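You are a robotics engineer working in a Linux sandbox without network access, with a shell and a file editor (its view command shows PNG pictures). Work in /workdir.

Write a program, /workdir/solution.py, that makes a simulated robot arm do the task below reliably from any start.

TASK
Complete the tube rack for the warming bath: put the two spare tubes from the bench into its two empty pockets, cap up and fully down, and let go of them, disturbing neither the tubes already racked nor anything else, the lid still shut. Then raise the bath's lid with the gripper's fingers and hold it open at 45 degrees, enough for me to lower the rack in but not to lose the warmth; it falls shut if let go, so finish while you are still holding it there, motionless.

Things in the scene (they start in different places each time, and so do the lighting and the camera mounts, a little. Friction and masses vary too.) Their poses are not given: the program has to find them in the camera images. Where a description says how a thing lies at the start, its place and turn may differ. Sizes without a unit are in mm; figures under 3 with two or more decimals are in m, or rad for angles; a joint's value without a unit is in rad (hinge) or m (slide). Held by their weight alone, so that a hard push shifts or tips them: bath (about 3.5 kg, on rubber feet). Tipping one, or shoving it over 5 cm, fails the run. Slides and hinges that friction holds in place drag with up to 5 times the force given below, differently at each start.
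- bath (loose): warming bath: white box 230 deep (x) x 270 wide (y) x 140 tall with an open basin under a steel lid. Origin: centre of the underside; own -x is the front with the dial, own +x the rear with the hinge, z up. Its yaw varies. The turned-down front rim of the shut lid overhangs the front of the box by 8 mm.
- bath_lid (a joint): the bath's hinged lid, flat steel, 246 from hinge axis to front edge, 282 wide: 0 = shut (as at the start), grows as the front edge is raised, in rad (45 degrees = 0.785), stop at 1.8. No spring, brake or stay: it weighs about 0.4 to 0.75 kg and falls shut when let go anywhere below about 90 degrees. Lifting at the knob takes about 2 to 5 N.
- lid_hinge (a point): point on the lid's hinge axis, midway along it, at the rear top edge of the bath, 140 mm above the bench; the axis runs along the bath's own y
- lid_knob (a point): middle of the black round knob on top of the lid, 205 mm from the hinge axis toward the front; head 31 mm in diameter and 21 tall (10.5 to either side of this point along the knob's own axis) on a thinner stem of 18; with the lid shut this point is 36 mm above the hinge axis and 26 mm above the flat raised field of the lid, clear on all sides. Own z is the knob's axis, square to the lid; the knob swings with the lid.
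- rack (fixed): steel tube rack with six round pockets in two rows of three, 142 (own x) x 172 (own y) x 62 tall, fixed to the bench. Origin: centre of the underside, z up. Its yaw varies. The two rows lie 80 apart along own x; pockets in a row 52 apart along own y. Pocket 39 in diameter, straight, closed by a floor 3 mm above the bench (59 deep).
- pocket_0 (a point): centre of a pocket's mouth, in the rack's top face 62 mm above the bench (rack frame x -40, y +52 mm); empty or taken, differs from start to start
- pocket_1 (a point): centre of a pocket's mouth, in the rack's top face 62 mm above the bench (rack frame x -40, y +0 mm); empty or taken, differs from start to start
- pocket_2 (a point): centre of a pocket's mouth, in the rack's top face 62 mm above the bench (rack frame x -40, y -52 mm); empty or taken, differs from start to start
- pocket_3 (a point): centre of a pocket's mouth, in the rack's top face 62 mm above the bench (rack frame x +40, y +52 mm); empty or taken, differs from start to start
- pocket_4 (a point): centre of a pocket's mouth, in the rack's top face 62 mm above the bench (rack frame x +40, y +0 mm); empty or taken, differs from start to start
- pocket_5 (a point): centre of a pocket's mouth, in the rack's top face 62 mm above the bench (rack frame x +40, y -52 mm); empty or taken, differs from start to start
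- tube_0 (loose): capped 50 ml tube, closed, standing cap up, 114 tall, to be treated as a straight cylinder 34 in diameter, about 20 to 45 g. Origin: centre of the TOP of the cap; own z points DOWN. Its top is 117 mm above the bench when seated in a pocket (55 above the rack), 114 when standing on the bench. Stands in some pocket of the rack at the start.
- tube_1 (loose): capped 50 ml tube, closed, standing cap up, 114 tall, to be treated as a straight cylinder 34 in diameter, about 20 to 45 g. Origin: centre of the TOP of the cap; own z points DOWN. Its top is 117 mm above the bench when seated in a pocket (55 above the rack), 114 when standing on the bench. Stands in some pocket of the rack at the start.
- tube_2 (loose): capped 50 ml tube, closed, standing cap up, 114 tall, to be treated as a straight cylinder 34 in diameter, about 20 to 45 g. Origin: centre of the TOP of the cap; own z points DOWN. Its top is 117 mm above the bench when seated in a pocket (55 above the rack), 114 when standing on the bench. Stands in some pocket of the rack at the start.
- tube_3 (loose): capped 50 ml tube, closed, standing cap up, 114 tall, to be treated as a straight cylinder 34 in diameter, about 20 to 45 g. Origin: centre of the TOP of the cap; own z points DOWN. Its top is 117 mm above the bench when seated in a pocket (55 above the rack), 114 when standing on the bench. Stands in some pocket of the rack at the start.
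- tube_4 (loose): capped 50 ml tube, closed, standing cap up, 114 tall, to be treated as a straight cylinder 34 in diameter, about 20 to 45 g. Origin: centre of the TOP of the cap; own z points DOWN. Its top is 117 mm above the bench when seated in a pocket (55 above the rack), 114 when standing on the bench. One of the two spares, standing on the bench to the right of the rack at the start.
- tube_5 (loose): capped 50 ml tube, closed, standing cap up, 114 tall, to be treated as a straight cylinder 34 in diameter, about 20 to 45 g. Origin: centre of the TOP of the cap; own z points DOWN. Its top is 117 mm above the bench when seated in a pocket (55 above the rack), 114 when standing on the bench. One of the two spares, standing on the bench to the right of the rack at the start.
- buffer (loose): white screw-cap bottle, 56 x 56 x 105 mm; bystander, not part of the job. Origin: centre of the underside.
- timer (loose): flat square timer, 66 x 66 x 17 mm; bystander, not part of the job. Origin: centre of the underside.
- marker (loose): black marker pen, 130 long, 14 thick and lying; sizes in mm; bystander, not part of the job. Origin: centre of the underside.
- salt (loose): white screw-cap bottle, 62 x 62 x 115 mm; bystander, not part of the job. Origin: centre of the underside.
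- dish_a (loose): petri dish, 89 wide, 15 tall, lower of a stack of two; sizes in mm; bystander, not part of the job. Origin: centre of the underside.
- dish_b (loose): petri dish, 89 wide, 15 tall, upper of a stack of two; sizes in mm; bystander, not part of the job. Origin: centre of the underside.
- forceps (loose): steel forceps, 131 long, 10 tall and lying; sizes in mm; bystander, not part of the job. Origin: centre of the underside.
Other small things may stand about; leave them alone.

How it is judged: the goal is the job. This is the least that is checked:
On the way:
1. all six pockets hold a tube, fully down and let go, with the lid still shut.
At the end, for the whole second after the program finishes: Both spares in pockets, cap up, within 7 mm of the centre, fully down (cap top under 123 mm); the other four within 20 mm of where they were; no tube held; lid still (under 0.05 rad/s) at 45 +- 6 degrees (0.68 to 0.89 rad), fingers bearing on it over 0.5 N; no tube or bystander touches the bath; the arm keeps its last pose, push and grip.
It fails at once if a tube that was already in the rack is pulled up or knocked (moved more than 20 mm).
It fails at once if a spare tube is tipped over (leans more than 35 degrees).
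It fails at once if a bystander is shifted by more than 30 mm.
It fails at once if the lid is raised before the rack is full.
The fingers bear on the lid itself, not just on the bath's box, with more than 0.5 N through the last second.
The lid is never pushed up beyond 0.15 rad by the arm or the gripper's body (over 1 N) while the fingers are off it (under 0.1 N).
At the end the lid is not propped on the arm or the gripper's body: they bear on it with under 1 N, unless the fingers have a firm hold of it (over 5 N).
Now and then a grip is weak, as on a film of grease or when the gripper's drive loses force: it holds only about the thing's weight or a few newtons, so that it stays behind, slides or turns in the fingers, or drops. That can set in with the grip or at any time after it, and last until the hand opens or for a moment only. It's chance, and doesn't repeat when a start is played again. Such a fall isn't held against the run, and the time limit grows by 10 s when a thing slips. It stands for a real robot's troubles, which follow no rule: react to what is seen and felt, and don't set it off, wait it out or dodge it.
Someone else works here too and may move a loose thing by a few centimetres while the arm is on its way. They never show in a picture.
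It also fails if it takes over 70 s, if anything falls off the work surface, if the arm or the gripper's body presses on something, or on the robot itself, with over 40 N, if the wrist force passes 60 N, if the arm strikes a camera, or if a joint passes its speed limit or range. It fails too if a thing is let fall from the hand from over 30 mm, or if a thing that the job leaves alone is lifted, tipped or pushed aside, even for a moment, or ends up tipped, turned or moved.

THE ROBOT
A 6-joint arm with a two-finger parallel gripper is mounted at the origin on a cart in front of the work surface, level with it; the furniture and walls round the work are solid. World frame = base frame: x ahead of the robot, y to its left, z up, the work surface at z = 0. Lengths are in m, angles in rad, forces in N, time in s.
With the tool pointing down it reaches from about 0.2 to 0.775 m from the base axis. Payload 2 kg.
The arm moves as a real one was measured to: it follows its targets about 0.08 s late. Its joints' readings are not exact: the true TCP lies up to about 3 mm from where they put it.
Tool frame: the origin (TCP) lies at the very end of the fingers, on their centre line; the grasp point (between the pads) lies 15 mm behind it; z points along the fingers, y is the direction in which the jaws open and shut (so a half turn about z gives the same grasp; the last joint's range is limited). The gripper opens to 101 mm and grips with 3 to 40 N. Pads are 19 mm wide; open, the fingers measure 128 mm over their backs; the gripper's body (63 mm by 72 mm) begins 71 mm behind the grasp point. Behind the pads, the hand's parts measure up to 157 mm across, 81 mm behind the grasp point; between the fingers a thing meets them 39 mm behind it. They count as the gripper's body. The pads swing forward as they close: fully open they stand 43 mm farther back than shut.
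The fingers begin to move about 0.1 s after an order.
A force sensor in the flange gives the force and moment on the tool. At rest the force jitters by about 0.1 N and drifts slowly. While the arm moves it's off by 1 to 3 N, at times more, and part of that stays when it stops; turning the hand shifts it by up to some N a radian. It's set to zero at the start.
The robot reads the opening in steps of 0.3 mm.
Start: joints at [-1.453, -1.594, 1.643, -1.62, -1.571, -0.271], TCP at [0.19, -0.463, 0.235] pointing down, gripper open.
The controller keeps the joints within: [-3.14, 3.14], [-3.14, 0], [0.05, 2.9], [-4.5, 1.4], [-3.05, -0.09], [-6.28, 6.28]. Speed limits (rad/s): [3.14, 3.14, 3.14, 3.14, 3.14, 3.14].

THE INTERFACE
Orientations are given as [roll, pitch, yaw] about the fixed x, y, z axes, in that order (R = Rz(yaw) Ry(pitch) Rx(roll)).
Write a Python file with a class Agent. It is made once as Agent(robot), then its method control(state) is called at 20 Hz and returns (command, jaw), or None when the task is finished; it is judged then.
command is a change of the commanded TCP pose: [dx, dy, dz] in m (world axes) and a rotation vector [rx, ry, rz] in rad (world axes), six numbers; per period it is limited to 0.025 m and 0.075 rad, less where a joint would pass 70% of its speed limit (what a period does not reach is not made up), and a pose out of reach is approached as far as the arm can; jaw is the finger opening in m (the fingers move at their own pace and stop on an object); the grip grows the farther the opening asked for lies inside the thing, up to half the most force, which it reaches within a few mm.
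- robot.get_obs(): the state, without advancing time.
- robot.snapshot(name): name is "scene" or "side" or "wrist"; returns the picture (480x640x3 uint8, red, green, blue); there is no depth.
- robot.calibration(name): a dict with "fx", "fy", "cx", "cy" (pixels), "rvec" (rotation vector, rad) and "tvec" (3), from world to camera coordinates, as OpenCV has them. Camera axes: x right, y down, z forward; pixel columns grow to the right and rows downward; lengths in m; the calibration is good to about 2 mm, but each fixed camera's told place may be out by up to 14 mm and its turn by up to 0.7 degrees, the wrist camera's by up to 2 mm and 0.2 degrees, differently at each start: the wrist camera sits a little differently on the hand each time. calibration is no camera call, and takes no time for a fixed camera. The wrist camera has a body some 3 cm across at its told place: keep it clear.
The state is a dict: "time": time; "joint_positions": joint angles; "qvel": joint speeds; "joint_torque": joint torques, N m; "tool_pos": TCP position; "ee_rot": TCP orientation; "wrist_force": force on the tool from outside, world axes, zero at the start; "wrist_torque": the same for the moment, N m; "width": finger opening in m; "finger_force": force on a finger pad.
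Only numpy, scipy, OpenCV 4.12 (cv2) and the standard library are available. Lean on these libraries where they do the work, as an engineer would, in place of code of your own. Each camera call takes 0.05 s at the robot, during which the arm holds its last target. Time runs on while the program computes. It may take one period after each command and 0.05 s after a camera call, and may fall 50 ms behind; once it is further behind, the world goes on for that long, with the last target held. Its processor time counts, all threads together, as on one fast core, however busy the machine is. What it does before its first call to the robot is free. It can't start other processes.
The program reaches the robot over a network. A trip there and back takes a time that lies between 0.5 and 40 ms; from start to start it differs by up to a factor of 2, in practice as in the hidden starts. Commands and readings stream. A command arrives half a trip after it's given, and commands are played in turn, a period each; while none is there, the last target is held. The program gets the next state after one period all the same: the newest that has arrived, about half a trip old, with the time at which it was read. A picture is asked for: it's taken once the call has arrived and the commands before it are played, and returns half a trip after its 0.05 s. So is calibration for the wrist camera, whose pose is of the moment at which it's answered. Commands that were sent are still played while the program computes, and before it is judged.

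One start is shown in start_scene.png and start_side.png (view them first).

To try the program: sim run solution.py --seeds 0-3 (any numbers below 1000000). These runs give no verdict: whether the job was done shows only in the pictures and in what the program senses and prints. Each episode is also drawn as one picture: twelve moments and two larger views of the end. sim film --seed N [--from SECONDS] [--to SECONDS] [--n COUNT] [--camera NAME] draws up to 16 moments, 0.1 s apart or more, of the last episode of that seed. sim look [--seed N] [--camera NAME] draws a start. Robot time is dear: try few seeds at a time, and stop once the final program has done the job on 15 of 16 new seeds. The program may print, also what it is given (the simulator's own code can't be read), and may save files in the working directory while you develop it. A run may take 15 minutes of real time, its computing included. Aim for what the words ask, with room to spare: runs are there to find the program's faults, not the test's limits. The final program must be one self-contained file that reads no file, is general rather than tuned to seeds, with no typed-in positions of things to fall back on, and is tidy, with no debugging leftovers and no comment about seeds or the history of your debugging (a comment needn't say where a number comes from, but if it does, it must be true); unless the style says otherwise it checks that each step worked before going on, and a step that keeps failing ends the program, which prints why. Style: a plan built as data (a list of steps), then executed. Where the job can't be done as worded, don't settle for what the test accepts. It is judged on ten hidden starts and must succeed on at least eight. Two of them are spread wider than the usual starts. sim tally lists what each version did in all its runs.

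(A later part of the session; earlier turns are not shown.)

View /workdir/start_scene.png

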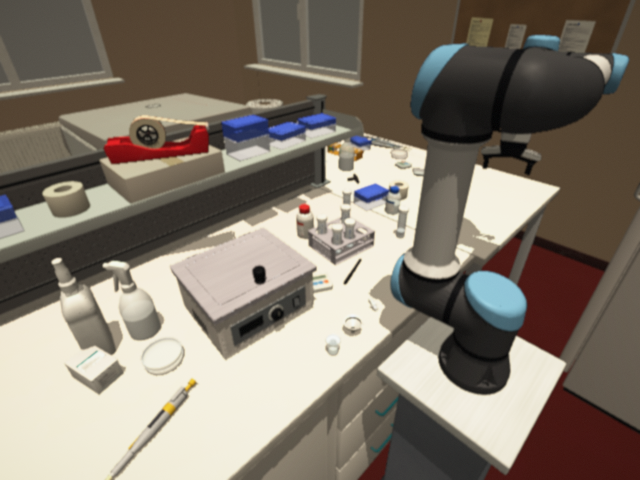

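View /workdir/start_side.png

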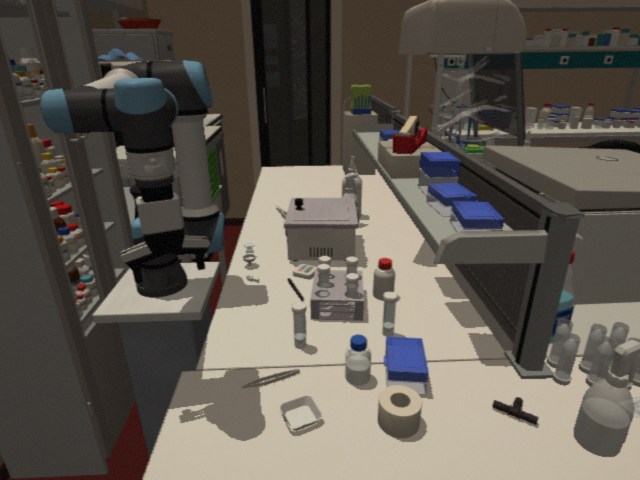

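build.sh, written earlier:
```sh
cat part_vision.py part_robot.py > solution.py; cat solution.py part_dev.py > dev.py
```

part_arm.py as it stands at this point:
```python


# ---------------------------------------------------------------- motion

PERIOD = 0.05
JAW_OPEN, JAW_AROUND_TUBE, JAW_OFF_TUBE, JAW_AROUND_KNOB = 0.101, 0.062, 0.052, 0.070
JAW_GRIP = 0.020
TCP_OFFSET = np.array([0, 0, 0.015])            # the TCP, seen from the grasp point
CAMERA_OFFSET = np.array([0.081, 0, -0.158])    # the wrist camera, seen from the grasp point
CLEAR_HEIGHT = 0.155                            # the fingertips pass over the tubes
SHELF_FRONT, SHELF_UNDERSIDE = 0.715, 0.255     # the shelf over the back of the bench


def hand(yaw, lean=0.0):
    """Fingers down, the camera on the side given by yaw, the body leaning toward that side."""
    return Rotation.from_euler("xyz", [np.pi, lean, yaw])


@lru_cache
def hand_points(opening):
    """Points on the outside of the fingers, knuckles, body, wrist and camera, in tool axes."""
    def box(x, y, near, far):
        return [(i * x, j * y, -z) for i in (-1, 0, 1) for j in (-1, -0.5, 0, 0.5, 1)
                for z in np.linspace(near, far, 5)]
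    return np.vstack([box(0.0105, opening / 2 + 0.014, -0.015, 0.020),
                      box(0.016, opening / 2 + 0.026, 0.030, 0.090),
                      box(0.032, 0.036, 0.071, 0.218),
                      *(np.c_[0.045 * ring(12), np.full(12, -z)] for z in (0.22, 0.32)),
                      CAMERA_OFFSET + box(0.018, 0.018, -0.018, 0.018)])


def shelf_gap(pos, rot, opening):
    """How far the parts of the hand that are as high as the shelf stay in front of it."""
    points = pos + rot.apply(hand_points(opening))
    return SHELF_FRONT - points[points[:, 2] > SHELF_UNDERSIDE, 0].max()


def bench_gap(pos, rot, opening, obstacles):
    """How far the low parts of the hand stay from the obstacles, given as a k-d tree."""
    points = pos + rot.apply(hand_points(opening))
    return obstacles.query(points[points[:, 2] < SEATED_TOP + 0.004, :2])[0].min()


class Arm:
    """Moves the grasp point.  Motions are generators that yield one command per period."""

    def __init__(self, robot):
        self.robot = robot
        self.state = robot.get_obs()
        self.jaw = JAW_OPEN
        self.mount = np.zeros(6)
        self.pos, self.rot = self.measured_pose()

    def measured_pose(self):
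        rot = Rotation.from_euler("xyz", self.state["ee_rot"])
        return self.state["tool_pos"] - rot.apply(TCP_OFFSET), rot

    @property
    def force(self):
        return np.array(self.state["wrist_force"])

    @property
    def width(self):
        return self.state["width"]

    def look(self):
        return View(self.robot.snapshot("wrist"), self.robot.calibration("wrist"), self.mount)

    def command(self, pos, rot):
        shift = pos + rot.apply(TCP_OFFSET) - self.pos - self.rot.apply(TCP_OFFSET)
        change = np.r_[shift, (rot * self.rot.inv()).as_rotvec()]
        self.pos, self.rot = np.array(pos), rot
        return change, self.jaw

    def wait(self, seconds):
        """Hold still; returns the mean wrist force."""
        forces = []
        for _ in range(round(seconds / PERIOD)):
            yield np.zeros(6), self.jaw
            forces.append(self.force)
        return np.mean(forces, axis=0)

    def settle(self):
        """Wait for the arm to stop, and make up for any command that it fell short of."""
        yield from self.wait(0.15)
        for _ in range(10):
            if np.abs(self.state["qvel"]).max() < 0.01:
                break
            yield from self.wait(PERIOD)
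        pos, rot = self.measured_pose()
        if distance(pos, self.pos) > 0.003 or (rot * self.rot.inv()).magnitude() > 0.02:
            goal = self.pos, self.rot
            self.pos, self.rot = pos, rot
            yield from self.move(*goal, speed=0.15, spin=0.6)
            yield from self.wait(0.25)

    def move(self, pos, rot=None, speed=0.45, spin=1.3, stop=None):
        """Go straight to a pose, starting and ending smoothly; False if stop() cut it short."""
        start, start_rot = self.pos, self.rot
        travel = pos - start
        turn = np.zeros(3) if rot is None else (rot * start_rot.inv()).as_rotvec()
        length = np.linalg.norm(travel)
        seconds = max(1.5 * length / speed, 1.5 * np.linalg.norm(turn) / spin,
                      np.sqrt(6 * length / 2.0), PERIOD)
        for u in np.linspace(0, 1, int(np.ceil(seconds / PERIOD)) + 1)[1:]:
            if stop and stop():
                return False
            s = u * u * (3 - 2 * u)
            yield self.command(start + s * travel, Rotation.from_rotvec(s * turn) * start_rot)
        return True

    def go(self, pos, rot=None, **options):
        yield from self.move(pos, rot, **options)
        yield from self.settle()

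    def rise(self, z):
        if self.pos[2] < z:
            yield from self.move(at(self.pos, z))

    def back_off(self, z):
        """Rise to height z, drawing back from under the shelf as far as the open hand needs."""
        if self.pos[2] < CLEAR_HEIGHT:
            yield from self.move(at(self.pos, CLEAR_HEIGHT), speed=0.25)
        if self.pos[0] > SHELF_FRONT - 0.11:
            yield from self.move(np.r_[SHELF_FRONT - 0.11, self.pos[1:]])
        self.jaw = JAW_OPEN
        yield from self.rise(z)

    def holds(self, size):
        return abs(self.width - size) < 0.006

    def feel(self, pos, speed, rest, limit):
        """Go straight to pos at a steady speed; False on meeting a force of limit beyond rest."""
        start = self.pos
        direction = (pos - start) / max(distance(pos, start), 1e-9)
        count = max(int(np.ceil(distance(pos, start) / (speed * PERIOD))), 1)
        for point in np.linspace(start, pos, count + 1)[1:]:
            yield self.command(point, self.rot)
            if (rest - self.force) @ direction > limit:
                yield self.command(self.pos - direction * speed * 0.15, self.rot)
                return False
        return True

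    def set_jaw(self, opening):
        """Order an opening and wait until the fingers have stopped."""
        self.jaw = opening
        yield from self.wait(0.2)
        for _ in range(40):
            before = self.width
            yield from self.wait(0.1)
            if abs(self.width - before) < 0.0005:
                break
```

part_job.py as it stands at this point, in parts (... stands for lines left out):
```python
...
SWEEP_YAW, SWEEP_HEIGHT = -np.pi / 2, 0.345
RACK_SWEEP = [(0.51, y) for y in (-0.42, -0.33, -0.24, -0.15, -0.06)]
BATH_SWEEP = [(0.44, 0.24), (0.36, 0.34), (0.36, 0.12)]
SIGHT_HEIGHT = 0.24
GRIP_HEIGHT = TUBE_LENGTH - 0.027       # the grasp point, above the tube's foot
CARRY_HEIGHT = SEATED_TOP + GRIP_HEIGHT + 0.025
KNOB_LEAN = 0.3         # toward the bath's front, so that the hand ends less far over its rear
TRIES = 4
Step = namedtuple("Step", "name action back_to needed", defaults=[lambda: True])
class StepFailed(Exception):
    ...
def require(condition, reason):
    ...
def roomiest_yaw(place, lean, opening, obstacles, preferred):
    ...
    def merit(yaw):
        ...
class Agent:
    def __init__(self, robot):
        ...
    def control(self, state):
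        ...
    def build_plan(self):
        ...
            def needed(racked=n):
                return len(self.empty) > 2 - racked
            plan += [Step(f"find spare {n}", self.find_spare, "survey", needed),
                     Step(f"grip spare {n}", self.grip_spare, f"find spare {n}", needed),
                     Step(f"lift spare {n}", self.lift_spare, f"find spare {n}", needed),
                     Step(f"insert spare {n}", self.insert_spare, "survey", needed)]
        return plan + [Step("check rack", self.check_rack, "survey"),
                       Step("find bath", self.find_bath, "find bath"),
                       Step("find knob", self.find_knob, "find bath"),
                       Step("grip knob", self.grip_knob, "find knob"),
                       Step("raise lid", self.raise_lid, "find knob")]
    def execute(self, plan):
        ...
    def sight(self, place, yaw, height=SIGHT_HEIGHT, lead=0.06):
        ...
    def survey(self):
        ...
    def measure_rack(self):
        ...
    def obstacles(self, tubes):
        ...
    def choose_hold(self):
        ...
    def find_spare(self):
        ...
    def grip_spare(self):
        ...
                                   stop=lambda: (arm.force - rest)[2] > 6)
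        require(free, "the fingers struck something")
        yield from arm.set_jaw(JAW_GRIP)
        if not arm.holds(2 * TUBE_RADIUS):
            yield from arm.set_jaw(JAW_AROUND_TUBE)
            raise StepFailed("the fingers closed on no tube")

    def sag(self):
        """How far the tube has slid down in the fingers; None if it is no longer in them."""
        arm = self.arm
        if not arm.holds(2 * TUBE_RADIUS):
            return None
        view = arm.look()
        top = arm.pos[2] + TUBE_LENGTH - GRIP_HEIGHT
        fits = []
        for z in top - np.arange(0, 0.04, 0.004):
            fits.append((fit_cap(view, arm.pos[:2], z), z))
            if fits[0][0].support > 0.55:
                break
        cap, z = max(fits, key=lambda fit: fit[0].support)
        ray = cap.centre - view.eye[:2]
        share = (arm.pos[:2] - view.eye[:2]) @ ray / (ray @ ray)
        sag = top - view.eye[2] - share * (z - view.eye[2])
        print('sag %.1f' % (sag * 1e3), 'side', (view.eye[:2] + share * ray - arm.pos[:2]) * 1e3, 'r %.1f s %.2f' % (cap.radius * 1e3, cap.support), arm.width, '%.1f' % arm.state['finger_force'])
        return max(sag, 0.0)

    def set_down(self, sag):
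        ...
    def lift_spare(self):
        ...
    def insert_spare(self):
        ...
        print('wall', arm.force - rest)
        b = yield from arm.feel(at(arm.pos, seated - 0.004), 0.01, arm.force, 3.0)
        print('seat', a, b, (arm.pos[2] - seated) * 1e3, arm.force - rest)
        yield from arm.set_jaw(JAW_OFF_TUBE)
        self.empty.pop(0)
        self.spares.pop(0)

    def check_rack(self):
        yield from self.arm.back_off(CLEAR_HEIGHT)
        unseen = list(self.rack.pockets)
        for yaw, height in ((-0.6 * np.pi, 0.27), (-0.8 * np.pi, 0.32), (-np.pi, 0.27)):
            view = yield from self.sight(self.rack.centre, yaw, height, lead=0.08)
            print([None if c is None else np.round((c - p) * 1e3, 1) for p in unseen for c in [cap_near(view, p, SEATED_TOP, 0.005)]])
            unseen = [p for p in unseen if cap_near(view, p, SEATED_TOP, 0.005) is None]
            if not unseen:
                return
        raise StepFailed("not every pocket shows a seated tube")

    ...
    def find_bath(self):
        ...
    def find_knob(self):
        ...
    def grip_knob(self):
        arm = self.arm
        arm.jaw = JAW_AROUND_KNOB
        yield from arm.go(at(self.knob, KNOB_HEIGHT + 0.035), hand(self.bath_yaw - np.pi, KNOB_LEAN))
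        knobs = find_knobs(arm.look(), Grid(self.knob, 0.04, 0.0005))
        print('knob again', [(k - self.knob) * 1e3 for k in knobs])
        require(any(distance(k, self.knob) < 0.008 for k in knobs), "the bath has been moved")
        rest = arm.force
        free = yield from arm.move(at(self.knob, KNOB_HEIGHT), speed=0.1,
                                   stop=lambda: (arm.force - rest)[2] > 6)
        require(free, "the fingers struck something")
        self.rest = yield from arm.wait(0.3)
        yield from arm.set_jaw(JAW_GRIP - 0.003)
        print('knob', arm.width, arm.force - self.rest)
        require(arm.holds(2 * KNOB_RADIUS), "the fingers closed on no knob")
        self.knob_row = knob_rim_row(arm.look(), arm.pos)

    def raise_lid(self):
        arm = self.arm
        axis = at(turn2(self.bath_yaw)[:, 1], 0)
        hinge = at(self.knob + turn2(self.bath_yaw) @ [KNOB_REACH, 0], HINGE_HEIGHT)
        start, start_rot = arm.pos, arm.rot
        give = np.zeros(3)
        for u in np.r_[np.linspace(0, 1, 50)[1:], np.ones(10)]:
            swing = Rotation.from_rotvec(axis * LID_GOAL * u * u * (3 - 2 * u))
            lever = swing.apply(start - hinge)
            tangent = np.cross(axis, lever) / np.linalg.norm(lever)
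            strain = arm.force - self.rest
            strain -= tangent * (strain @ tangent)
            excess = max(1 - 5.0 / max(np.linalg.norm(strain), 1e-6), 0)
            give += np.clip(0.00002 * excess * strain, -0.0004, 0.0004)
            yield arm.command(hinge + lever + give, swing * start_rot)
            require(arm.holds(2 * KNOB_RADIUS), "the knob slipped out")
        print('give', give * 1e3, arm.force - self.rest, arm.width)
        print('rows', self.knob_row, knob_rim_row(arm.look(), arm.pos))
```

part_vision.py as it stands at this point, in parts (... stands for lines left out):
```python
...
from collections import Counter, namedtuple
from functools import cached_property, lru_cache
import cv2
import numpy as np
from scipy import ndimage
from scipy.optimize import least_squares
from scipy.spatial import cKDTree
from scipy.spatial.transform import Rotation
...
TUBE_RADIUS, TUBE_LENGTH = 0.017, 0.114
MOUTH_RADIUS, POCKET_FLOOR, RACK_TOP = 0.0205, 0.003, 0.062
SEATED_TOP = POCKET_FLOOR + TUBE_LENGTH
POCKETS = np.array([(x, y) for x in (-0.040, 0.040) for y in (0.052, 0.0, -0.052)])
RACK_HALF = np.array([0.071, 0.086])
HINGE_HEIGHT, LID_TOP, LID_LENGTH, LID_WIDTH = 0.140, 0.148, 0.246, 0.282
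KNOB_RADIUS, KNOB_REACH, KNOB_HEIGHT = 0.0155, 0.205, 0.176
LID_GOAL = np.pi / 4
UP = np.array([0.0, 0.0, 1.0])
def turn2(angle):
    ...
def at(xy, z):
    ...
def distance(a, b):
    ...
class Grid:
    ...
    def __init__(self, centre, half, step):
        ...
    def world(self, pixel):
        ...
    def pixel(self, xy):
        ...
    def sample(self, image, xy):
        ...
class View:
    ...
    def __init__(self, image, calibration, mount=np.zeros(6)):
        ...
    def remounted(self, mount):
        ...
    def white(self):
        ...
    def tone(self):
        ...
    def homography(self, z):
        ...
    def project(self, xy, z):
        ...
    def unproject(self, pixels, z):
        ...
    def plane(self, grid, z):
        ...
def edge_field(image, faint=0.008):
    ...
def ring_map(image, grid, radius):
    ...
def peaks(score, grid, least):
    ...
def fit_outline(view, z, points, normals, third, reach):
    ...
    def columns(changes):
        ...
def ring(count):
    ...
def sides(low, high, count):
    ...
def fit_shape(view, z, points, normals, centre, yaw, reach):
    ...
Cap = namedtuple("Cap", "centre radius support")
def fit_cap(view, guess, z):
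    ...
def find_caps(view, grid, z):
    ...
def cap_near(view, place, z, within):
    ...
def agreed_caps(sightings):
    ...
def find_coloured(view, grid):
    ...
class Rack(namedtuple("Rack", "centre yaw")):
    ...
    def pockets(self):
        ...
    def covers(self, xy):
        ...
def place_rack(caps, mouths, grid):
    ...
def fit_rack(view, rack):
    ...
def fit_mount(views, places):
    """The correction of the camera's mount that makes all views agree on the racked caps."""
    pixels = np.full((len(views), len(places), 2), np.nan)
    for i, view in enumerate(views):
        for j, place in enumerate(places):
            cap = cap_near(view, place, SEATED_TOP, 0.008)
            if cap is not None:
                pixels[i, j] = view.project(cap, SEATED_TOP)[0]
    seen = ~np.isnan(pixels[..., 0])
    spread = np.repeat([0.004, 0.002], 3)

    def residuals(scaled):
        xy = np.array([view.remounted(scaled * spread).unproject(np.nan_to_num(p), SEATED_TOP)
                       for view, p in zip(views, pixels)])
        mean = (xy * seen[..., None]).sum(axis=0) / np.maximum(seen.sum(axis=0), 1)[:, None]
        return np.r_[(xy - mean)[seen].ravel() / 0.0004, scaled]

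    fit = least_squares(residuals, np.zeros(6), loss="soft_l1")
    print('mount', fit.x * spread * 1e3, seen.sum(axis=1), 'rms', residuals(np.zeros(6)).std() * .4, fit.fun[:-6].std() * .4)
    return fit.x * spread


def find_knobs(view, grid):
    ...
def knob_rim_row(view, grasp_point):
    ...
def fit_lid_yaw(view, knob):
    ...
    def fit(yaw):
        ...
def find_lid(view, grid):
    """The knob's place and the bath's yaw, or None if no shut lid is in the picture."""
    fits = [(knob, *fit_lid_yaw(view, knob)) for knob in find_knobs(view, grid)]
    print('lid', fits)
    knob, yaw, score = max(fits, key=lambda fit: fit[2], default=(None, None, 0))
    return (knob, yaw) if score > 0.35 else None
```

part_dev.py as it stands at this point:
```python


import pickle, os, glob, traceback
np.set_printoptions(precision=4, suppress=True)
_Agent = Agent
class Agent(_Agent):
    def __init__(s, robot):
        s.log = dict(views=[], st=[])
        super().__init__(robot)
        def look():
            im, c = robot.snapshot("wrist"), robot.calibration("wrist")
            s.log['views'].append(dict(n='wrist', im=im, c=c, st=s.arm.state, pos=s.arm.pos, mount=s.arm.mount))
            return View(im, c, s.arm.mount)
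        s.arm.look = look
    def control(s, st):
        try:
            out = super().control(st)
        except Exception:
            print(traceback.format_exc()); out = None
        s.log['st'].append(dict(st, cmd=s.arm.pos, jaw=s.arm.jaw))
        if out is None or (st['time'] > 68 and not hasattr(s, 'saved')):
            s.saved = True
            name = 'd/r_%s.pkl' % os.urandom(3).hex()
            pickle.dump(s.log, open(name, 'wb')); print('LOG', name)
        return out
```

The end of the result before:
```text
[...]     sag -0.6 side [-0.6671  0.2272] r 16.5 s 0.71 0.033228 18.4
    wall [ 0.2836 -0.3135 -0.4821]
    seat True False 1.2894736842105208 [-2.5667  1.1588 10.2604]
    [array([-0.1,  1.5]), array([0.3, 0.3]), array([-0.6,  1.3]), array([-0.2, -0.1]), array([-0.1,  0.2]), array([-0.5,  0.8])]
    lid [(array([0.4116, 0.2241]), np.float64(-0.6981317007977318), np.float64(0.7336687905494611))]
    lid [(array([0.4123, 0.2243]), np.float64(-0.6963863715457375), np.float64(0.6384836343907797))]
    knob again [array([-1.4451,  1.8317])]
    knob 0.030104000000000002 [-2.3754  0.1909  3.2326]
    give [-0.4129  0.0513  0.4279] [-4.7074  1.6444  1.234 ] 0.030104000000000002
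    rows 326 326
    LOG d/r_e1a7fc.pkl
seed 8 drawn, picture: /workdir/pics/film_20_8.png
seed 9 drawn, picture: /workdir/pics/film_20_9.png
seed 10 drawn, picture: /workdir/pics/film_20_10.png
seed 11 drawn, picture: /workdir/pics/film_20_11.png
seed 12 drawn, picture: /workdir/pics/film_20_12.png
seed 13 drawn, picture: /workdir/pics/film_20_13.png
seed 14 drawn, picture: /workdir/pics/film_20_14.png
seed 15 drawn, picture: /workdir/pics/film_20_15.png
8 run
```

```bash
cd /workdir; cat > tr.py <<'E'
import sys,pickle,numpy as np
np.set_printoptions(precision=2,suppress=True)
S=pickle.load(open('d/r_%s.pkl'%sys.argv[1],'rb'))['st']
for s in S:
    if float(sys.argv[2])<=s['time']<=float(sys.argv[3]): print('%.2f z=%.1f cmd=%.1f w=%.1f ff=%.1f jaw=%.0f'%(s['time'],s['tool_pos'][2]*1e3,s['cmd'][2]*1e3,s['width']*1e3,s['finger_force'],s['jaw']*1e3),s['wrist_force'])
E
python3 tr.py 2ca841 22.8 25.2; grep -A60 'seed 11: ran' d/o1.txt | grep 'spare 2'; python3 tr.py 651e7a 22.6 25;  python3 tr.py e1a7fc 13.0 14.6
```

```text
22.83 z=72.0 cmd=87.0 w=59.1 ff=0.0 jaw=20 [-0.77 -1.54 -0.16]
22.88 z=72.0 cmd=87.0 w=52.8 ff=0.0 jaw=20 [-0.36 -1.23  0.21]
22.93 z=72.0 cmd=87.0 w=46.3 ff=0.0 jaw=20 [-1.03 -1.19 -0.09]
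22.98 z=72.0 cmd=87.0 w=40.0 ff=0.0 jaw=20 [-0.5  -1.13 -0.14]
23.03 z=72.0 cmd=87.0 w=33.8 ff=3.2 jaw=20 [-0.91 -0.96  2.37]
23.08 z=72.1 cmd=87.0 w=33.2 ff=18.3 jaw=20 [-0.69 -1.01  1.93]
23.13 z=72.1 cmd=87.0 w=33.2 ff=18.3 jaw=20 [-0.95 -1.43  2.15]
23.18 z=72.1 cmd=88.5 w=33.2 ff=18.3 jaw=20 [-0.62 -1.16  1.73]
23.23 z=72.2 cmd=91.9 w=33.2 ff=18.4 jaw=20 [-1.02 -1.38 -0.06]
23.28 z=72.6 cmd=96.1 w=33.8 ff=5.5 jaw=20 [-0.66 -1.13 -0.71]
23.33 z=74.4 cmd=99.5 w=33.8 ff=2.9 jaw=20 [-0.58 -1.17 -1.69]
23.38 z=77.7 cmd=101.0 w=33.8 ff=2.6 jaw=20 [-0.21 -1.1  -1.64]
23.43 z=81.4 cmd=101.0 w=33.8 ff=2.6 jaw=20 [-0.82 -0.56 -0.76]
23.48 z=84.3 cmd=101.0 w=33.8 ff=2.4 jaw=20 [-0.8  -1.2   0.02]
23.53 z=85.7 cmd=101.0 w=33.8 ff=2.3 jaw=20 [ 0.15 -1.57 -0.2 ]
23.58 z=86.0 cmd=101.0 w=33.8 ff=2.3 jaw=20 [-0.24 -1.39 -0.8 ]
23.63 z=86.0 cmd=101.0 w=33.8 ff=2.5 jaw=20 [-0.61 -1.68 -0.96]
23.77 z=86.0 cmd=101.0 w=33.8 ff=2.5 jaw=20 [-0.28 -1.55 -0.69]
23.82 z=86.0 cmd=101.0 w=33.8 ff=2.5 jaw=20 [-0.57 -1.58 -0.56]
23.87 z=86.0 cmd=101.0 w=33.8 ff=2.5 jaw=20 [-0.53 -1.6  -0.47]
23.92 z=86.0 cmd=101.0 w=33.8 ff=2.5 jaw=20 [-0.61 -1.54 -0.67]
23.97 z=86.0 cmd=101.0 w=33.8 ff=2.5 jaw=20 [-0.43 -1.64 -0.8 ]
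24.02 z=86.0 cmd=101.0 w=33.8 ff=2.5 jaw=20 [-0.44 -1.51 -0.42]
24.07 z=86.0 cmd=101.0 w=33.8 ff=2.5 jaw=20 [-0.34 -1.64 -0.45]
24.12 z=86.0 cmd=100.4 w=33.8 ff=2.5 jaw=20 [-0.43 -1.73 -0.68]
24.17 z=86.0 cmd=99.8 w=33.8 ff=2.5 jaw=20 [-0.5  -1.61 -0.38]
24.22 z=85.8 cmd=99.2 w=33.8 ff=2.6 jaw=20 [-0.35 -1.4  -0.49]
24.27 z=85.3 cmd=98.6 w=33.8 ff=2.6 jaw=20 [-0.06 -1.26 -0.21]
24.32 z=84.8 cmd=98.1 w=33.8 ff=2.6 jaw=20 [-0.37 -1.25 -0.  ]
24.37 z=84.2 cmd=97.5 w=33.8 ff=2.7 jaw=20 [-0.55 -1.55 -0.23]
24.42 z=83.6 cmd=96.9 w=33.8 ff=2.7 jaw=20 [-0.23 -1.05 -0.11]
24.47 z=83.0 cmd=96.3 w=33.8 ff=2.8 jaw=20 [-0.04 -1.34 -0.12]
24.52 z=82.4 cmd=95.7 w=33.8 ff=2.9 jaw=20 [-0.3  -1.25  0.16]
24.57 z=81.8 cmd=95.7 w=33.8 ff=2.6 jaw=62 [-0.07 -1.14 -0.11]
24.62 z=81.2 cmd=95.7 w=33.8 ff=2.6 jaw=62 [-0.71 -1.47 -0.31]
24.67 z=80.8 cmd=95.7 w=33.8 ff=2.6 jaw=62 [-0.28 -1.33  0.42]
24.72 z=80.7 cmd=95.7 w=36.9 ff=0.0 jaw=62 [-0.44 -1.01  0.37]
24.77 z=80.7 cmd=95.7 w=43.2 ff=0.0 jaw=62 [-0.41 -1.2   0.57]
24.82 z=80.7 cmd=95.7 w=49.4 ff=0.0 jaw=62 [-0.41 -1.    0.6 ]
24.87 z=80.7 cmd=95.7 w=55.9 ff=0.0 jaw=62 [-0.38 -0.91  0.53]
24.92 z=80.7 cmd=95.7 w=61.3 ff=0.0 jaw=62 [-0.49 -1.06  0.47]
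24.97 z=80.7 cmd=95.7 w=61.9 ff=0.0 jaw=62 [-0.85 -1.2   0.26]
25.02 z=80.7 cmd=95.7 w=61.9 ff=0.0 jaw=62 [-0.55 -1.23  0.55]
25.07 z=80.7 cmd=97.7 w=61.9 ff=0.0 jaw=62 [-0.58 -1.05  0.32]
25.12 z=80.7 cmd=103.2 w=61.9 ff=0.0 jaw=62 [-0.69 -1.19 -0.04]
25.17 z=81.5 cmd=111.1 w=61.9 ff=0.0 jaw=62 [-0.43 -1.01 -0.62]
     20.8 s  find spare 2: done
     22.9 s  grip spare 2: done
     24.4 s  lift spare 2: done
     29.3 s  insert spare 2: done
22.62 z=72.0 cmd=87.0 w=46.3 ff=0.0 jaw=20 [-1.09  1.    0.45]
22.67 z=72.0 cmd=87.0 w=40.0 ff=0.0 jaw=20 [-1.13  1.14  0.61]
22.72 z=72.0 cmd=87.0 w=33.8 ff=3.3 jaw=20 [-0.95  1.1   2.64]
22.77 z=72.2 cmd=87.0 w=33.2 ff=18.6 jaw=20 [-0.5   0.76  2.27]
22.82 z=72.1 cmd=87.0 w=33.2 ff=18.6 jaw=20 [-1.11  0.83  1.83]
22.87 z=72.1 cmd=88.5 w=33.2 ff=18.6 jaw=20 [-0.77  1.32  2.19]
22.92 z=72.2 cmd=91.9 w=33.2 ff=18.5 jaw=20 [-0.57  1.02  1.76]
22.97 z=72.6 cmd=96.1 w=33.2 ff=18.5 jaw=20 [-0.84  1.49 -0.12]
23.02 z=74.3 cmd=99.5 w=33.2 ff=18.5 jaw=20 [-2.01  1.21 -0.51]
23.07 z=77.6 cmd=101.0 w=33.2 ff=18.5 jaw=20 [-1.88  0.79 -0.66]
23.12 z=81.4 cmd=101.0 w=33.2 ff=18.5 jaw=20 [-0.84  0.8  -0.63]
23.17 z=84.3 cmd=101.0 w=33.2 ff=18.5 jaw=20 [-1.83  1.03  0.56]
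23.22 z=85.8 cmd=101.0 w=33.2 ff=18.5 jaw=20 [-1.69  0.65  0.02]
23.27 z=86.1 cmd=101.0 w=33.2 ff=18.5 jaw=20 [-1.5   0.68 -0.36]
23.32 z=86.1 cmd=102.4 w=33.2 ff=18.5 jaw=20 [-1.72  0.74 -0.53]
23.46 z=86.0 cmd=106.5 w=33.2 ff=18.5 jaw=20 [-1.31  1.44 -0.76]
23.51 z=86.5 cmd=112.8 w=33.2 ff=18.5 jaw=20 [-1.92  1.4  -1.46]
23.56 z=88.5 cmd=121.0 w=33.2 ff=18.5 jaw=20 [-1.04  1.35 -2.07]
23.61 z=92.8 cmd=130.7 w=33.2 ff=18.5 jaw=20 [-1.87  1.76 -1.49]
23.66 z=99.3 cmd=141.5 w=33.2 ff=18.5 jaw=20 [-1.95  1.39 -0.99]
23.71 z=107.6 cmd=153.1 w=33.2 ff=18.5 jaw=20 [-2.18  1.59 -1.39]
23.76 z=117.4 cmd=165.0 w=33.2 ff=18.5 jaw=20 [-1.24  1.51 -0.09]
23.81 z=128.3 cmd=176.9 w=33.2 ff=18.5 jaw=20 [-1.5   2.1  -0.88]
23.86 z=139.9 cmd=188.5 w=33.2 ff=18.5 jaw=20 [-1.83  2.25 -0.35]
23.91 z=151.8 cmd=199.3 w=33.2 ff=18.5 jaw=20 [-1.73  1.65  0.23]
23.96 z=163.7 cmd=209.0 w=33.2 ff=18.5 jaw=20 [-0.86  0.82 -0.22]
24.01 z=175.1 cmd=217.2 w=33.5 ff=12.9 jaw=20 [-1.58  1.34 -0.99]
24.06 z=185.7 cmd=223.5 w=33.8 ff=3.5 jaw=20 [-1.13  1.34 -0.79]
24.11 z=195.1 cmd=227.6 w=33.8 ff=2.8 jaw=20 [-1.3   1.62  0.65]
24.16 z=202.9 cmd=229.0 w=33.8 ff=2.7 jaw=20 [-1.33  1.02 -0.15]
24.21 z=208.8 cmd=229.0 w=32.9 ff=26.8 jaw=20 [-1.27  1.22 -0.03]
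24.26 z=212.4 cmd=229.0 w=32.9 ff=26.7 jaw=20 [-1.97  0.69 -0.03]
24.31 z=213.9 cmd=229.0 w=32.9 ff=26.7 jaw=20 [-1.55  1.16  0.5 ]
24.36 z=214.1 cmd=229.0 w=32.9 ff=26.7 jaw=20 [-1.78  0.97 -0.12]
24.41 z=214.0 cmd=229.0 w=32.9 ff=26.7 jaw=20 [-1.75  1.08 -0.45]
24.54 z=214.0 cmd=229.0 w=32.9 ff=26.7 jaw=20 [-1.67  1.25 -0.12]
24.59 z=213.9 cmd=229.0 w=32.9 ff=26.7 jaw=20 [-1.17  1.19  0.28]
24.64 z=213.8 cmd=229.0 w=32.9 ff=26.7 jaw=20 [-1.71  0.9  -0.78]
24.69 z=213.8 cmd=229.0 w=32.9 ff=26.7 jaw=20 [-1.51  0.07 -0.44]
24.74 z=213.8 cmd=229.0 w=32.9 ff=26.7 jaw=20 [-2.06  0.28  0.33]
24.79 z=213.8 cmd=229.0 w=32.9 ff=26.7 jaw=20 [-0.85  0.12  1.12]
24.84 z=213.8 cmd=229.0 w=32.9 ff=26.7 jaw=20 [-1.63  0.03  0.22]
24.89 z=213.9 cmd=229.0 w=32.9 ff=26.7 jaw=20 [-1.3   1.06 -0.06]
24.94 z=213.9 cmd=229.0 w=32.9 ff=26.7 jaw=20 [-0.77  0.74 -0.59]
24.99 z=213.9 cmd=229.0 w=32.9 ff=26.7 jaw=20 [-1.36  0.1  -0.66]
13.03 z=72.2 cmd=87.0 w=33.2 ff=18.7 jaw=20 [ 1.36 -0.98  1.81]
13.08 z=72.2 cmd=87.0 w=33.2 ff=18.7 jaw=20 [ 1.18 -0.82  2.09]
13.13 z=72.2 cmd=88.5 w=33.2 ff=18.7 jaw=20 [ 1.11 -0.84  2.17]
13.18 z=72.2 cmd=91.9 w=33.2 ff=18.6 jaw=20 [ 1.29 -1.02  0.64]
13.23 z=72.5 cmd=96.1 w=33.8 ff=5.5 jaw=20 [ 1.27 -1.01 -0.1 ]
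13.28 z=74.3 cmd=99.5 w=33.8 ff=1.3 jaw=20 [ 0.96 -0.97 -0.52]
13.33 z=77.6 cmd=101.0 w=32.9 ff=26.9 jaw=20 [ 0.33 -1.27 -0.32]
13.38 z=81.4 cmd=101.0 w=32.9 ff=26.9 jaw=20 [ 0.28 -1.1  -0.38]
13.43 z=84.3 cmd=101.0 w=32.9 ff=26.9 jaw=20 [ 0.96 -1.01  0.84]
13.48 z=85.7 cmd=101.0 w=32.9 ff=26.9 jaw=20 [ 1.18 -0.22  0.09]
13.53 z=86.1 cmd=101.0 w=32.9 ff=26.9 jaw=20 [ 0.74 -0.28 -0.4 ]
13.58 z=86.1 cmd=102.4 w=32.9 ff=26.9 jaw=20 [ 0.57 -0.5  -0.37]
13.72 z=86.0 cmd=106.5 w=32.9 ff=26.9 jaw=20 [ 0.66 -0.32 -0.59]
13.77 z=86.5 cmd=112.8 w=32.9 ff=26.9 jaw=20 [ 0.59 -0.8  -1.26]
13.82 z=88.5 cmd=121.0 w=32.9 ff=26.9 jaw=20 [ 1.12 -1.04 -0.86]
13.87 z=92.8 cmd=130.7 w=32.9 ff=26.9 jaw=20 [ 0.66 -0.78 -1.77]
13.92 z=99.3 cmd=141.5 w=32.9 ff=26.9 jaw=20 [-0.18  0.15 -0.56]
13.97 z=107.6 cmd=153.1 w=32.9 ff=26.9 jaw=20 [-0.21 -0.33 -1.71]
14.02 z=117.5 cmd=165.0 w=32.9 ff=26.9 jaw=20 [ 0.28 -0.36 -0.83]
14.07 z=128.3 cmd=176.9 w=32.9 ff=26.9 jaw=20 [ 1.12 -0.35 -0.42]
14.12 z=139.9 cmd=188.5 w=32.9 ff=26.9 jaw=20 [ 0.87 -0.57 -1.32]
14.17 z=151.8 cmd=199.3 w=32.9 ff=26.9 jaw=20 [ 0.64 -0.3  -1.03]
14.22 z=163.7 cmd=209.0 w=32.9 ff=26.9 jaw=20 [ 1.2  -1.26  0.38]
14.27 z=175.1 cmd=217.2 w=32.9 ff=26.9 jaw=20 [ 0.74 -0.45  0.22]
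14.32 z=185.7 cmd=223.5 w=32.9 ff=26.9 jaw=20 [ 1.97 -1.5   0.05]
14.37 z=195.1 cmd=227.6 w=32.9 ff=26.9 jaw=20 [ 1.8  -0.29  1.05]
14.42 z=202.9 cmd=229.0 w=32.9 ff=26.9 jaw=20 [ 0.84 -0.58  0.88]
14.47 z=208.8 cmd=229.0 w=32.9 ff=26.9 jaw=20 [ 0.2  -1.12  0.85]
14.52 z=212.4 cmd=229.0 w=32.9 ff=26.9 jaw=20 [ 0.46 -0.71  1.42]
14.57 z=213.9 cmd=229.0 w=32.9 ff=26.9 jaw=20 [ 0.39 -0.78  0.28]
```

```bash
cd /workdir; python3 - <<'E'
s=open('part_arm.py').read()
s=s.replace('''    def holds(self, size):
        return abs(self.width - size) < 0.006
''','''    def holds(self, size):
        return abs(self.width - size) < 0.004

    @property
    def firm(self):
        return self.state["finger_force"] > 10.0
''')
a=s.index('    def go(self'); b=s.index('    def rise(')
s=s[:a]+'''    def go(self, pos, rot=None, **options):
        """Move, then come to rest."""
        arrived = yield from self.move(pos, rot, **options)
        yield from self.settle()
        return arrived

'''+s[b:]
a=s.index('    def feel(self'); b=s.index('    def set_jaw')
s=s[:a]+'''    def feel_down(self, z, speed, limit, stop=None):
        """Sink steadily to height z; False on meeting a force of limit, or if stop() cut it short."""
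        rest = self.force[2]
        while self.pos[2] > z:
            yield self.command(at(self.pos, max(self.pos[2] - speed * PERIOD, z)), self.rot)
            if self.force[2] - rest > limit or (stop and stop()):
                yield self.command(at(self.pos, self.pos[2] + speed * LAG), self.rot)
                return False
        return True

'''+s[b:]
s=s.replace("PERIOD = 0.05\n","PERIOD = 0.05\nLAG = 0.15                                      # from a command to feeling its effect\n")
open('part_arm.py','w').write(s)

s=open('part_job.py').read()
a=s.index('    def sag(self)'); b=s.index('    def check_rack')
s=s[:a]+'''    def tube_lost(self):
        return not self.arm.holds(2 * TUBE_RADIUS)

    def measure_sag(self):
        """How far the tube has slid down in the fingers, from where its cap is seen."""
        arm = self.arm
        require(not self.tube_lost(), "the tube fell out of the fingers")
        view = arm.look()
        top = arm.pos[2] + TUBE_LENGTH - GRIP_HEIGHT
        fits = []
        for z in top - np.arange(0, 0.044, 0.004):
            fits.append((fit_cap(view, arm.pos[:2], z), z))
            if fits[0][0].support > 0.6:
                break
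        cap, z = max(fits, key=lambda fit: fit[0].support)
        ray = cap.centre - view.eye[:2]
        share = (arm.pos[:2] - view.eye[:2]) @ ray / (ray @ ray)
        sag = top - view.eye[2] - share * (z - view.eye[2])
        print('sag %.1f' % (sag * 1e3), 'r %.1f s %.2f' % (cap.radius * 1e3, cap.support), '%.1f' % arm.state['finger_force'])
        return max(sag, 0.0)

    def lower_onto(self, floor, speed):
        """Lower the held tube until it stands on a floor, allowing for any slide on the way."""
        arm = self.arm
        faltered = False

        def regripped():
            nonlocal faltered
            faltered = faltered or not arm.firm
            return self.tube_lost() or (faltered and arm.firm)

        for _ in range(TRIES):
            faltered = False
            standing = floor + GRIP_HEIGHT + self.measure_sag()
            clear = yield from arm.feel_down(standing + 0.005, speed, 6.0, regripped)
            yield from arm.settle()
            if clear and not regripped():
                break
        yield from arm.feel_down(standing - 0.005, 0.01, 3.0, self.tube_lost)
        print('seat %.1f' % ((arm.pos[2] - standing) * 1e3))

    def put_back(self):
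        """Stand the tube where it was picked up and let go of it."""
        arm = self.arm
        if distance(arm.pos[:2], self.spares[0]) > 0.001:
            yield from arm.move(at(arm.pos, CARRY_HEIGHT), speed=0.25)
            yield from arm.go(at(self.spares[0], CARRY_HEIGHT), self.pick_rot, speed=0.3)
        yield from self.lower_onto(0.0, 0.1)
        yield from arm.set_jaw(JAW_AROUND_TUBE)

    def lift_spare(self):
        arm = self.arm
        for height in (GRIP_HEIGHT + 0.014, CARRY_HEIGHT):
            arrived = False
            while not arrived:
                arrived = yield from arm.go(at(arm.pos, height), speed=0.3, stop=lambda: not arm.firm)
                if self.measure_sag() > 0.008 or not arm.firm:
                    yield from self.put_back()
                    raise StepFailed("the tube slips in the fingers")

    def insert_spare(self):
        arm = self.arm
        pocket = self.rack.pockets[self.empty[0]]
        yield from arm.go(at(pocket, CARRY_HEIGHT), self.put_rot, speed=0.3, stop=self.tube_lost)
        above = RACK_TOP + GRIP_HEIGHT + self.measure_sag() + 0.005
        yield from arm.go(at(pocket, above), speed=0.2, stop=self.tube_lost)
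        for offset in [np.zeros(2), *(0.003 * ring(6))]:
            require(not self.tube_lost(), "the tube fell out of the fingers")
            yield from arm.move(at(pocket + offset, above))
            if (yield from arm.feel_down(above - 0.011, 0.015, 3.0, self.tube_lost)):
                break
            print('blocked', arm.pos, arm.force)
            yield from arm.go(at(arm.pos, above))
        else:
            yield from self.put_back()
            raise StepFailed("the tube does not go in")
        yield from arm.settle()
        yield from self.lower_onto(POCKET_FLOOR, 0.06)
        yield from arm.set_jaw(JAW_OFF_TUBE)
        self.empty.pop(0)
        self.spares.pop(0)

'''+s[b:]
a=s.index("        print('knob', arm.width")
s=s[:a]+'''        require(arm.holds(2 * KNOB_RADIUS), "the fingers closed on no knob")
        self.knob_rot = arm.rot
        view = arm.look()
        self.knob_row = knob_rim_row(view, arm.pos)
        self.rows_per_metre = (view.project(self.knob, KNOB_HEIGHT + 0.01)
                               - view.project(self.knob, KNOB_HEIGHT))[0, 1] / 0.01

    def swing_lid(self, start, end):
        """Carry the knob round the hinge, yielding to any pull that does not turn the lid."""
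        arm = self.arm
        axis = at(turn2(self.bath_yaw)[:, 1], 0)
        hinge = at(self.knob + turn2(self.bath_yaw) @ [KNOB_REACH, 0], HINGE_HEIGHT)
        shut = at(self.knob, KNOB_HEIGHT) - hinge
        give = arm.pos - hinge - Rotation.from_rotvec(axis * start).apply(shut)
        for u in np.linspace(0, 1, 51)[1:]:
            swing = Rotation.from_rotvec(axis * (start + (end - start) * smoothstep(u)))
            lever = swing.apply(shut)
            tangent = np.cross(axis, lever) / np.linalg.norm(lever)
            strain = arm.force - self.rest
            strain -= tangent * (strain @ tangent)
            excess = strain * max(1 - 5.0 / max(np.linalg.norm(strain), 1e-6), 0)
            give += np.clip(2e-5 * excess, -0.0004, 0.0004)
            yield arm.command(hinge + lever + give, swing * self.knob_rot)
            require(arm.holds(2 * KNOB_RADIUS), "the knob slipped out of the fingers")
        print('give', give * 1e3, arm.force - self.rest)

    def raise_lid(self):
        yield from self.swing_lid(0.0, LID_GOAL)

    def hold_lid(self):
        """Make sure that the lid has come all the way and is at rest in a firm grip."""
        arm = self.arm
        slides = []
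        for _ in range(2):
            yield from arm.wait(0.35)
            require(arm.holds(2 * KNOB_RADIUS), "the knob slipped out of the fingers")
            slides.append((self.knob_row - knob_rim_row(arm.look(), arm.pos)) / self.rows_per_metre)
        print('slides', np.array(slides) * 1e3, self.rows_per_metre, arm.state['finger_force'])
        if not arm.firm or abs(slides[1]) > 0.006 or abs(slides[1] - slides[0]) > 0.001:
            yield from self.swing_lid(LID_GOAL, (np.clip(slides[1], 0, 0.025) + 0.002) / KNOB_REACH)
            yield from arm.set_jaw(JAW_AROUND_KNOB)
            raise StepFailed("the knob slips in the fingers")
'''
s=s.replace('''                       Step("raise lid", self.raise_lid, "find knob")]''','''                       Step("raise lid", self.raise_lid, "find knob"),
                       Step("hold lid", self.hold_lid, "find knob")]''')
open('part_job.py','w').write(s)
s=open('part_arm.py').read()
s=s.replace("s = u * u * (3 - 2 * u)","s = smoothstep(u)").replace('''def hand(yaw''','''def smoothstep(u):
    return u * u * (3 - 2 * u)


def hand(yaw''')
open('part_arm.py','w').write(s)
s=open('part_vision.py').read()
s=s.replace("    print('lid', fits)\n","").replace("    print('mount'","    #print('mount'")
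open('part_vision.py','w').write(s)
s=open('part_dev.py').read()
s=s.replace("        s.log['st'].append","""        weak = s.arm.jaw < .03 and .027 < st['width'] < .0345 and st['finger_force'] < 10
        if weak and getattr(s, 'wasfirm', 0): print('WEAK at %.2f z=%.0f ff=%.1f' % (st['time'], st['tool_pos'][2] * 1e3, st['finger_force']))
        s.wasfirm = st['finger_force'] > 10
        s.log['st'].append""")
open('part_dev.py','w').write(s)
E
sh build.sh; sim run dev.py --seeds 18-25 > d/o2.txt; grep -v ': done' d/o2.txt | grep -v 'Rack(\|^    tube\|^    \[arr\|knob again\|printed' | cut -c1-200
```

```text
seed 18: ran (42.06 s, 1.24 s of it while the program computed)
  peaks (forces smoothed over 0.04 s; joint_speed as a share of its limit): {'wrist_N': 7.95, 'joint_speed': 0.6}; upsets: ['tube_4 was moved 35 mm at 7.0 s']
    hold 0.01139414017521379 0.0 [-145. -115.]
    sag 0.5 r 16.7 s 0.62 18.6
    sag 0.5 r 16.7 s 0.61 18.6
    sag 0.5 r 17.2 s 0.69 18.6
    sag 2.0 r 17.4 s 0.61 18.6
    seat -2.0
    hold 0.011394140175213677 0.0 [-115. -115.]
    hold 0.011394140175213677 0.0 [-115. -115.]
    sag -0.1 r 16.5 s 0.65 18.5
    sag -0.2 r 16.5 s 0.64 18.5
    sag -0.1 r 16.5 s 0.71 18.5
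    sag -0.1 r 16.5 s 0.69 18.5
    WEAK at 28.36 z=94 ff=7.7
    seat -5.0
    give [-0.5442 -0.0347  0.5155] [-6.9253  1.036   2.3603]
    slides [0. 0.] 1991.3708183413235 19.200007617473602
    LOG d/r_534bf1.pkl
seed 19: ran (41.59 s, 1.22 s of it while the program computed)
  peaks (forces smoothed over 0.04 s; joint_speed as a share of its limit): {'wrist_N': 9.47, 'joint_speed': 0.63}
    hold 0.011650313120674962 0.0 [-115. -115.]
    sag -0.3 r 16.9 s 0.62 18.7
    sag -0.4 r 16.5 s 0.65 18.7
    sag 1.5 r 17.4 s 0.64 18.7
    sag -0.2 r 16.9 s 0.62 18.7
    seat 1.0
    hold 0.011650313120674962 0.0 [-115. -115.]
    sag -0.5 r 16.5 s 0.64 18.6
    sag -0.5 r 16.6 s 0.62 18.6
    sag -0.5 r 17.0 s 0.65 18.6
    sag -0.4 r 17.0 s 0.56 18.6
    seat 1.0
    give [-0.6011 -0.3053  0.6341] [-6.1057 -1.5037  3.815 ]
    slides [-0.5076 -0.5076] 1970.1099978563377 19.19435888528824
    LOG d/r_33cb51.pkl
seed 20: ran (42.14 s, 1.23 s of it while the program computed)
  peaks (forces smoothed over 0.04 s; joint_speed as a share of its limit): {'wrist_N': 12.4, 'joint_speed': 0.64}; upsets: ['tube_4 was moved 26 mm at 1.9 s']
    hold 0.011496718507527525 0.0 [-70. -70.]
    sag 0.8 r 16.4 s 0.62 18.4
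    sag 1.8 r 16.9 s 0.68 18.4
    sag 0.7 r 16.8 s 0.68 18.4
    sag 1.6 r 17.0 s 0.62 18.4
    seat -2.0
    hold 0.011496718507527412 0.0 [-70. -70.]
    sag 1.8 r 16.8 s 0.68 18.5
    sag 1.8 r 17.2 s 0.67 18.5
    sag 0.8 r 16.4 s 0.64 18.5
    sag 0.9 r 16.4 s 0.62 18.5
    seat -1.0
    give [-0.2469 -0.0461  0.1786] [-6.0776  2.1578  2.7018]
    slides [0.502 0.   ] 1991.9528943308933 19.313971996307373
    LOG d/r_1b308e.pkl
seed 21: ran (42.06 s, 1.32 s of it while the program computed)
  peaks (forces smoothed over 0.04 s; joint_speed as a share of its limit): {'wrist_N': 15.22, 'joint_speed': 0.64}
    hold 0.01135841624067524 0.0 [-110. -110.]
    sag -1.6 r 17.0 s 0.61 18.5
    sag -0.8 r 16.6 s 0.69 18.5
    sag -0.9 r 16.6 s 0.74 18.5
    sag -1.6 r 17.0 s 0.57 18.5
    seat 0.0
    hold 0.01135841624067524 0.0 [-110. -110.]
    sag -1.1 r 16.7 s 0.72 18.5
    sag -1.1 r 16.7 s 0.72 18.5
    sag -1.3 r 16.7 s 0.68 18.5
    sag -1.1 r 16.7 s 0.69 18.5
    seat 0.0
    give [-0.696  -0.83    0.7596] [-6.6426 -4.542   2.4871]
    slides [0. 0.] 1955.2228446277923 19.41922360943863
    LOG d/r_eab305.pkl
seed 22: ran (23.69 s, 2.77 s of it while the program computed)
  peaks (forces smoothed over 0.04 s; joint_speed as a share of its limit): {'wrist_N': 1.47, 'joint_speed': 0.39}
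      5.3 s  survey: no rack with four tubes is to be seen
     10.9 s  survey: no rack with four tubes is to be seen
     16.5 s  survey: no rack with four tubes is to be seen
     22.1 s  survey: no rack with four tubes is to be seen
    Giving up: 'survey' failed 4 times.
    LOG d/r_29ba4e.pkl
seed 23: ran (47.73 s, 1.15 s of it while the program computed)
  peaks (forces smoothed over 0.04 s; joint_speed as a share of its limit): {'wrist_N': 10.88, 'joint_speed': 0.62}; upsets: ['tube_4 was moved 27 mm at 1.9 s']
    hold 0.01164280141120523 0.0 [-75. -75.]
    sag -0.2 r 16.6 s 0.62 18.6
    sag -0.2 r 16.6 s 0.71 18.6
    sag -0.1 r 16.7 s 0.71 18.6
    sag -0.3 r 17.2 s 0.60 18.6
    seat 0.5
    hold 0.01164280141120523 0.0 [-90. -75.]
    WEAK at 23.57 z=72 ff=6.5
    sag -0.2 r 16.6 s 0.78 4.8
    sag -0.2 r 16.6 s 0.74 4.8
    seat -5.0
     25.6 s  lift spare 2: the tube slips in the fingers
    hold 0.01164280141120523 0.0 [-90. -75.]
    sag -0.0 r 16.6 s 0.78 18.7
    sag 0.0 r 16.5 s 0.65 18.7
    sag 0.1 r 16.6 s 0.76 18.7
    sag 0.2 r 17.0 s 0.60 18.7
    seat 0.5
    give [-0.767  -0.2325  0.7145] [-7.0171 -0.1199  4.1749]
    slides [-0.5037 -0.5037] 1985.3212373870917 19.237950146198273
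    LOG d/r_357368.pkl
seed 24: ran (42.84 s, 1.24 s of it while the program computed)
  peaks (forces smoothed over 0.04 s; joint_speed as a share of its limit): {'wrist_N': 12.3, 'joint_speed': 0.63}; upsets: ['tube_4 was moved 35 mm at 2.1 s']
    hold 0.011563361963094536 0.0 [-75. -75.]
    sag -0.7 r 16.7 s 0.62 18.6
    sag -0.7 r 16.7 s 0.61 18.6
    sag -0.6 r 16.7 s 0.68 18.6
    sag -0.6 r 16.7 s 0.67 18.6
    seat 0.0
    hold 0.011563361963094536 0.0 [-75. -75.]
    sag 0.0 r 16.5 s 0.68 18.3
    sag 0.1 r 16.5 s 0.69 18.3
    sag 0.1 r 16.6 s 0.64 18.3
    sag 0.1 r 16.5 s 0.65 18.3
    seat 1.5
    give [-0.5428  0.3203  0.5844] [-6.3079  1.938   3.0086]
    slides [0. 0.] 1936.8772060874164 19.443669319152832
    LOG d/r_fa39b1.pkl
seed 25: ran (43.0 s, 1.2 s of it while the program computed)
  peaks (forces smoothed over 0.04 s; joint_speed as a share of its limit): {'wrist_N': 11.41, 'joint_speed': 0.61}
    hold 0.011697673221440557 0.0 [-70. -70.]
    sag 0.4 r 16.5 s 0.56 18.7
    sag 0.3 r 17.0 s 0.61 18.7
    sag 0.2 r 16.7 s 0.72 18.7
    sag 0.3 r 16.6 s 0.74 18.7
    seat 0.5
    hold 0.011697673221440564 0.0 [-70. -70.]
    sag 0.5 r 16.9 s 0.65 18.6
    sag 0.3 r 17.1 s 0.60 18.6
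    sag 0.5 r 16.5 s 0.68 18.6
    sag 1.4 r 17.0 s 0.57 18.6
    seat -0.5
    give [-0.7647 -0.548   0.7175] [-6.3287 -2.6075  3.0575]
    slides [0. 0.] 1979.8050914198654 19.11679297685623
    LOG d/r_107c1b.pkl
seed 18 drawn, picture: /workdir/pics/film_28_18.png
seed 19 drawn, picture: /workdir/pics/film_28_19.png
seed 20 drawn, picture: /workdir/pics/film_28_20.png
seed 21 drawn, picture: /workdir/pics/film_28_21.png
seed 22 drawn, picture: /workdir/pics/film_28_22.png
seed 23 drawn, picture: /workdir/pics/film_28_23.png
seed 24 drawn, picture: /workdir/pics/film_28_24.png
seed 25 drawn, picture: /workdir/pics/film_28_25.png
8 run
```

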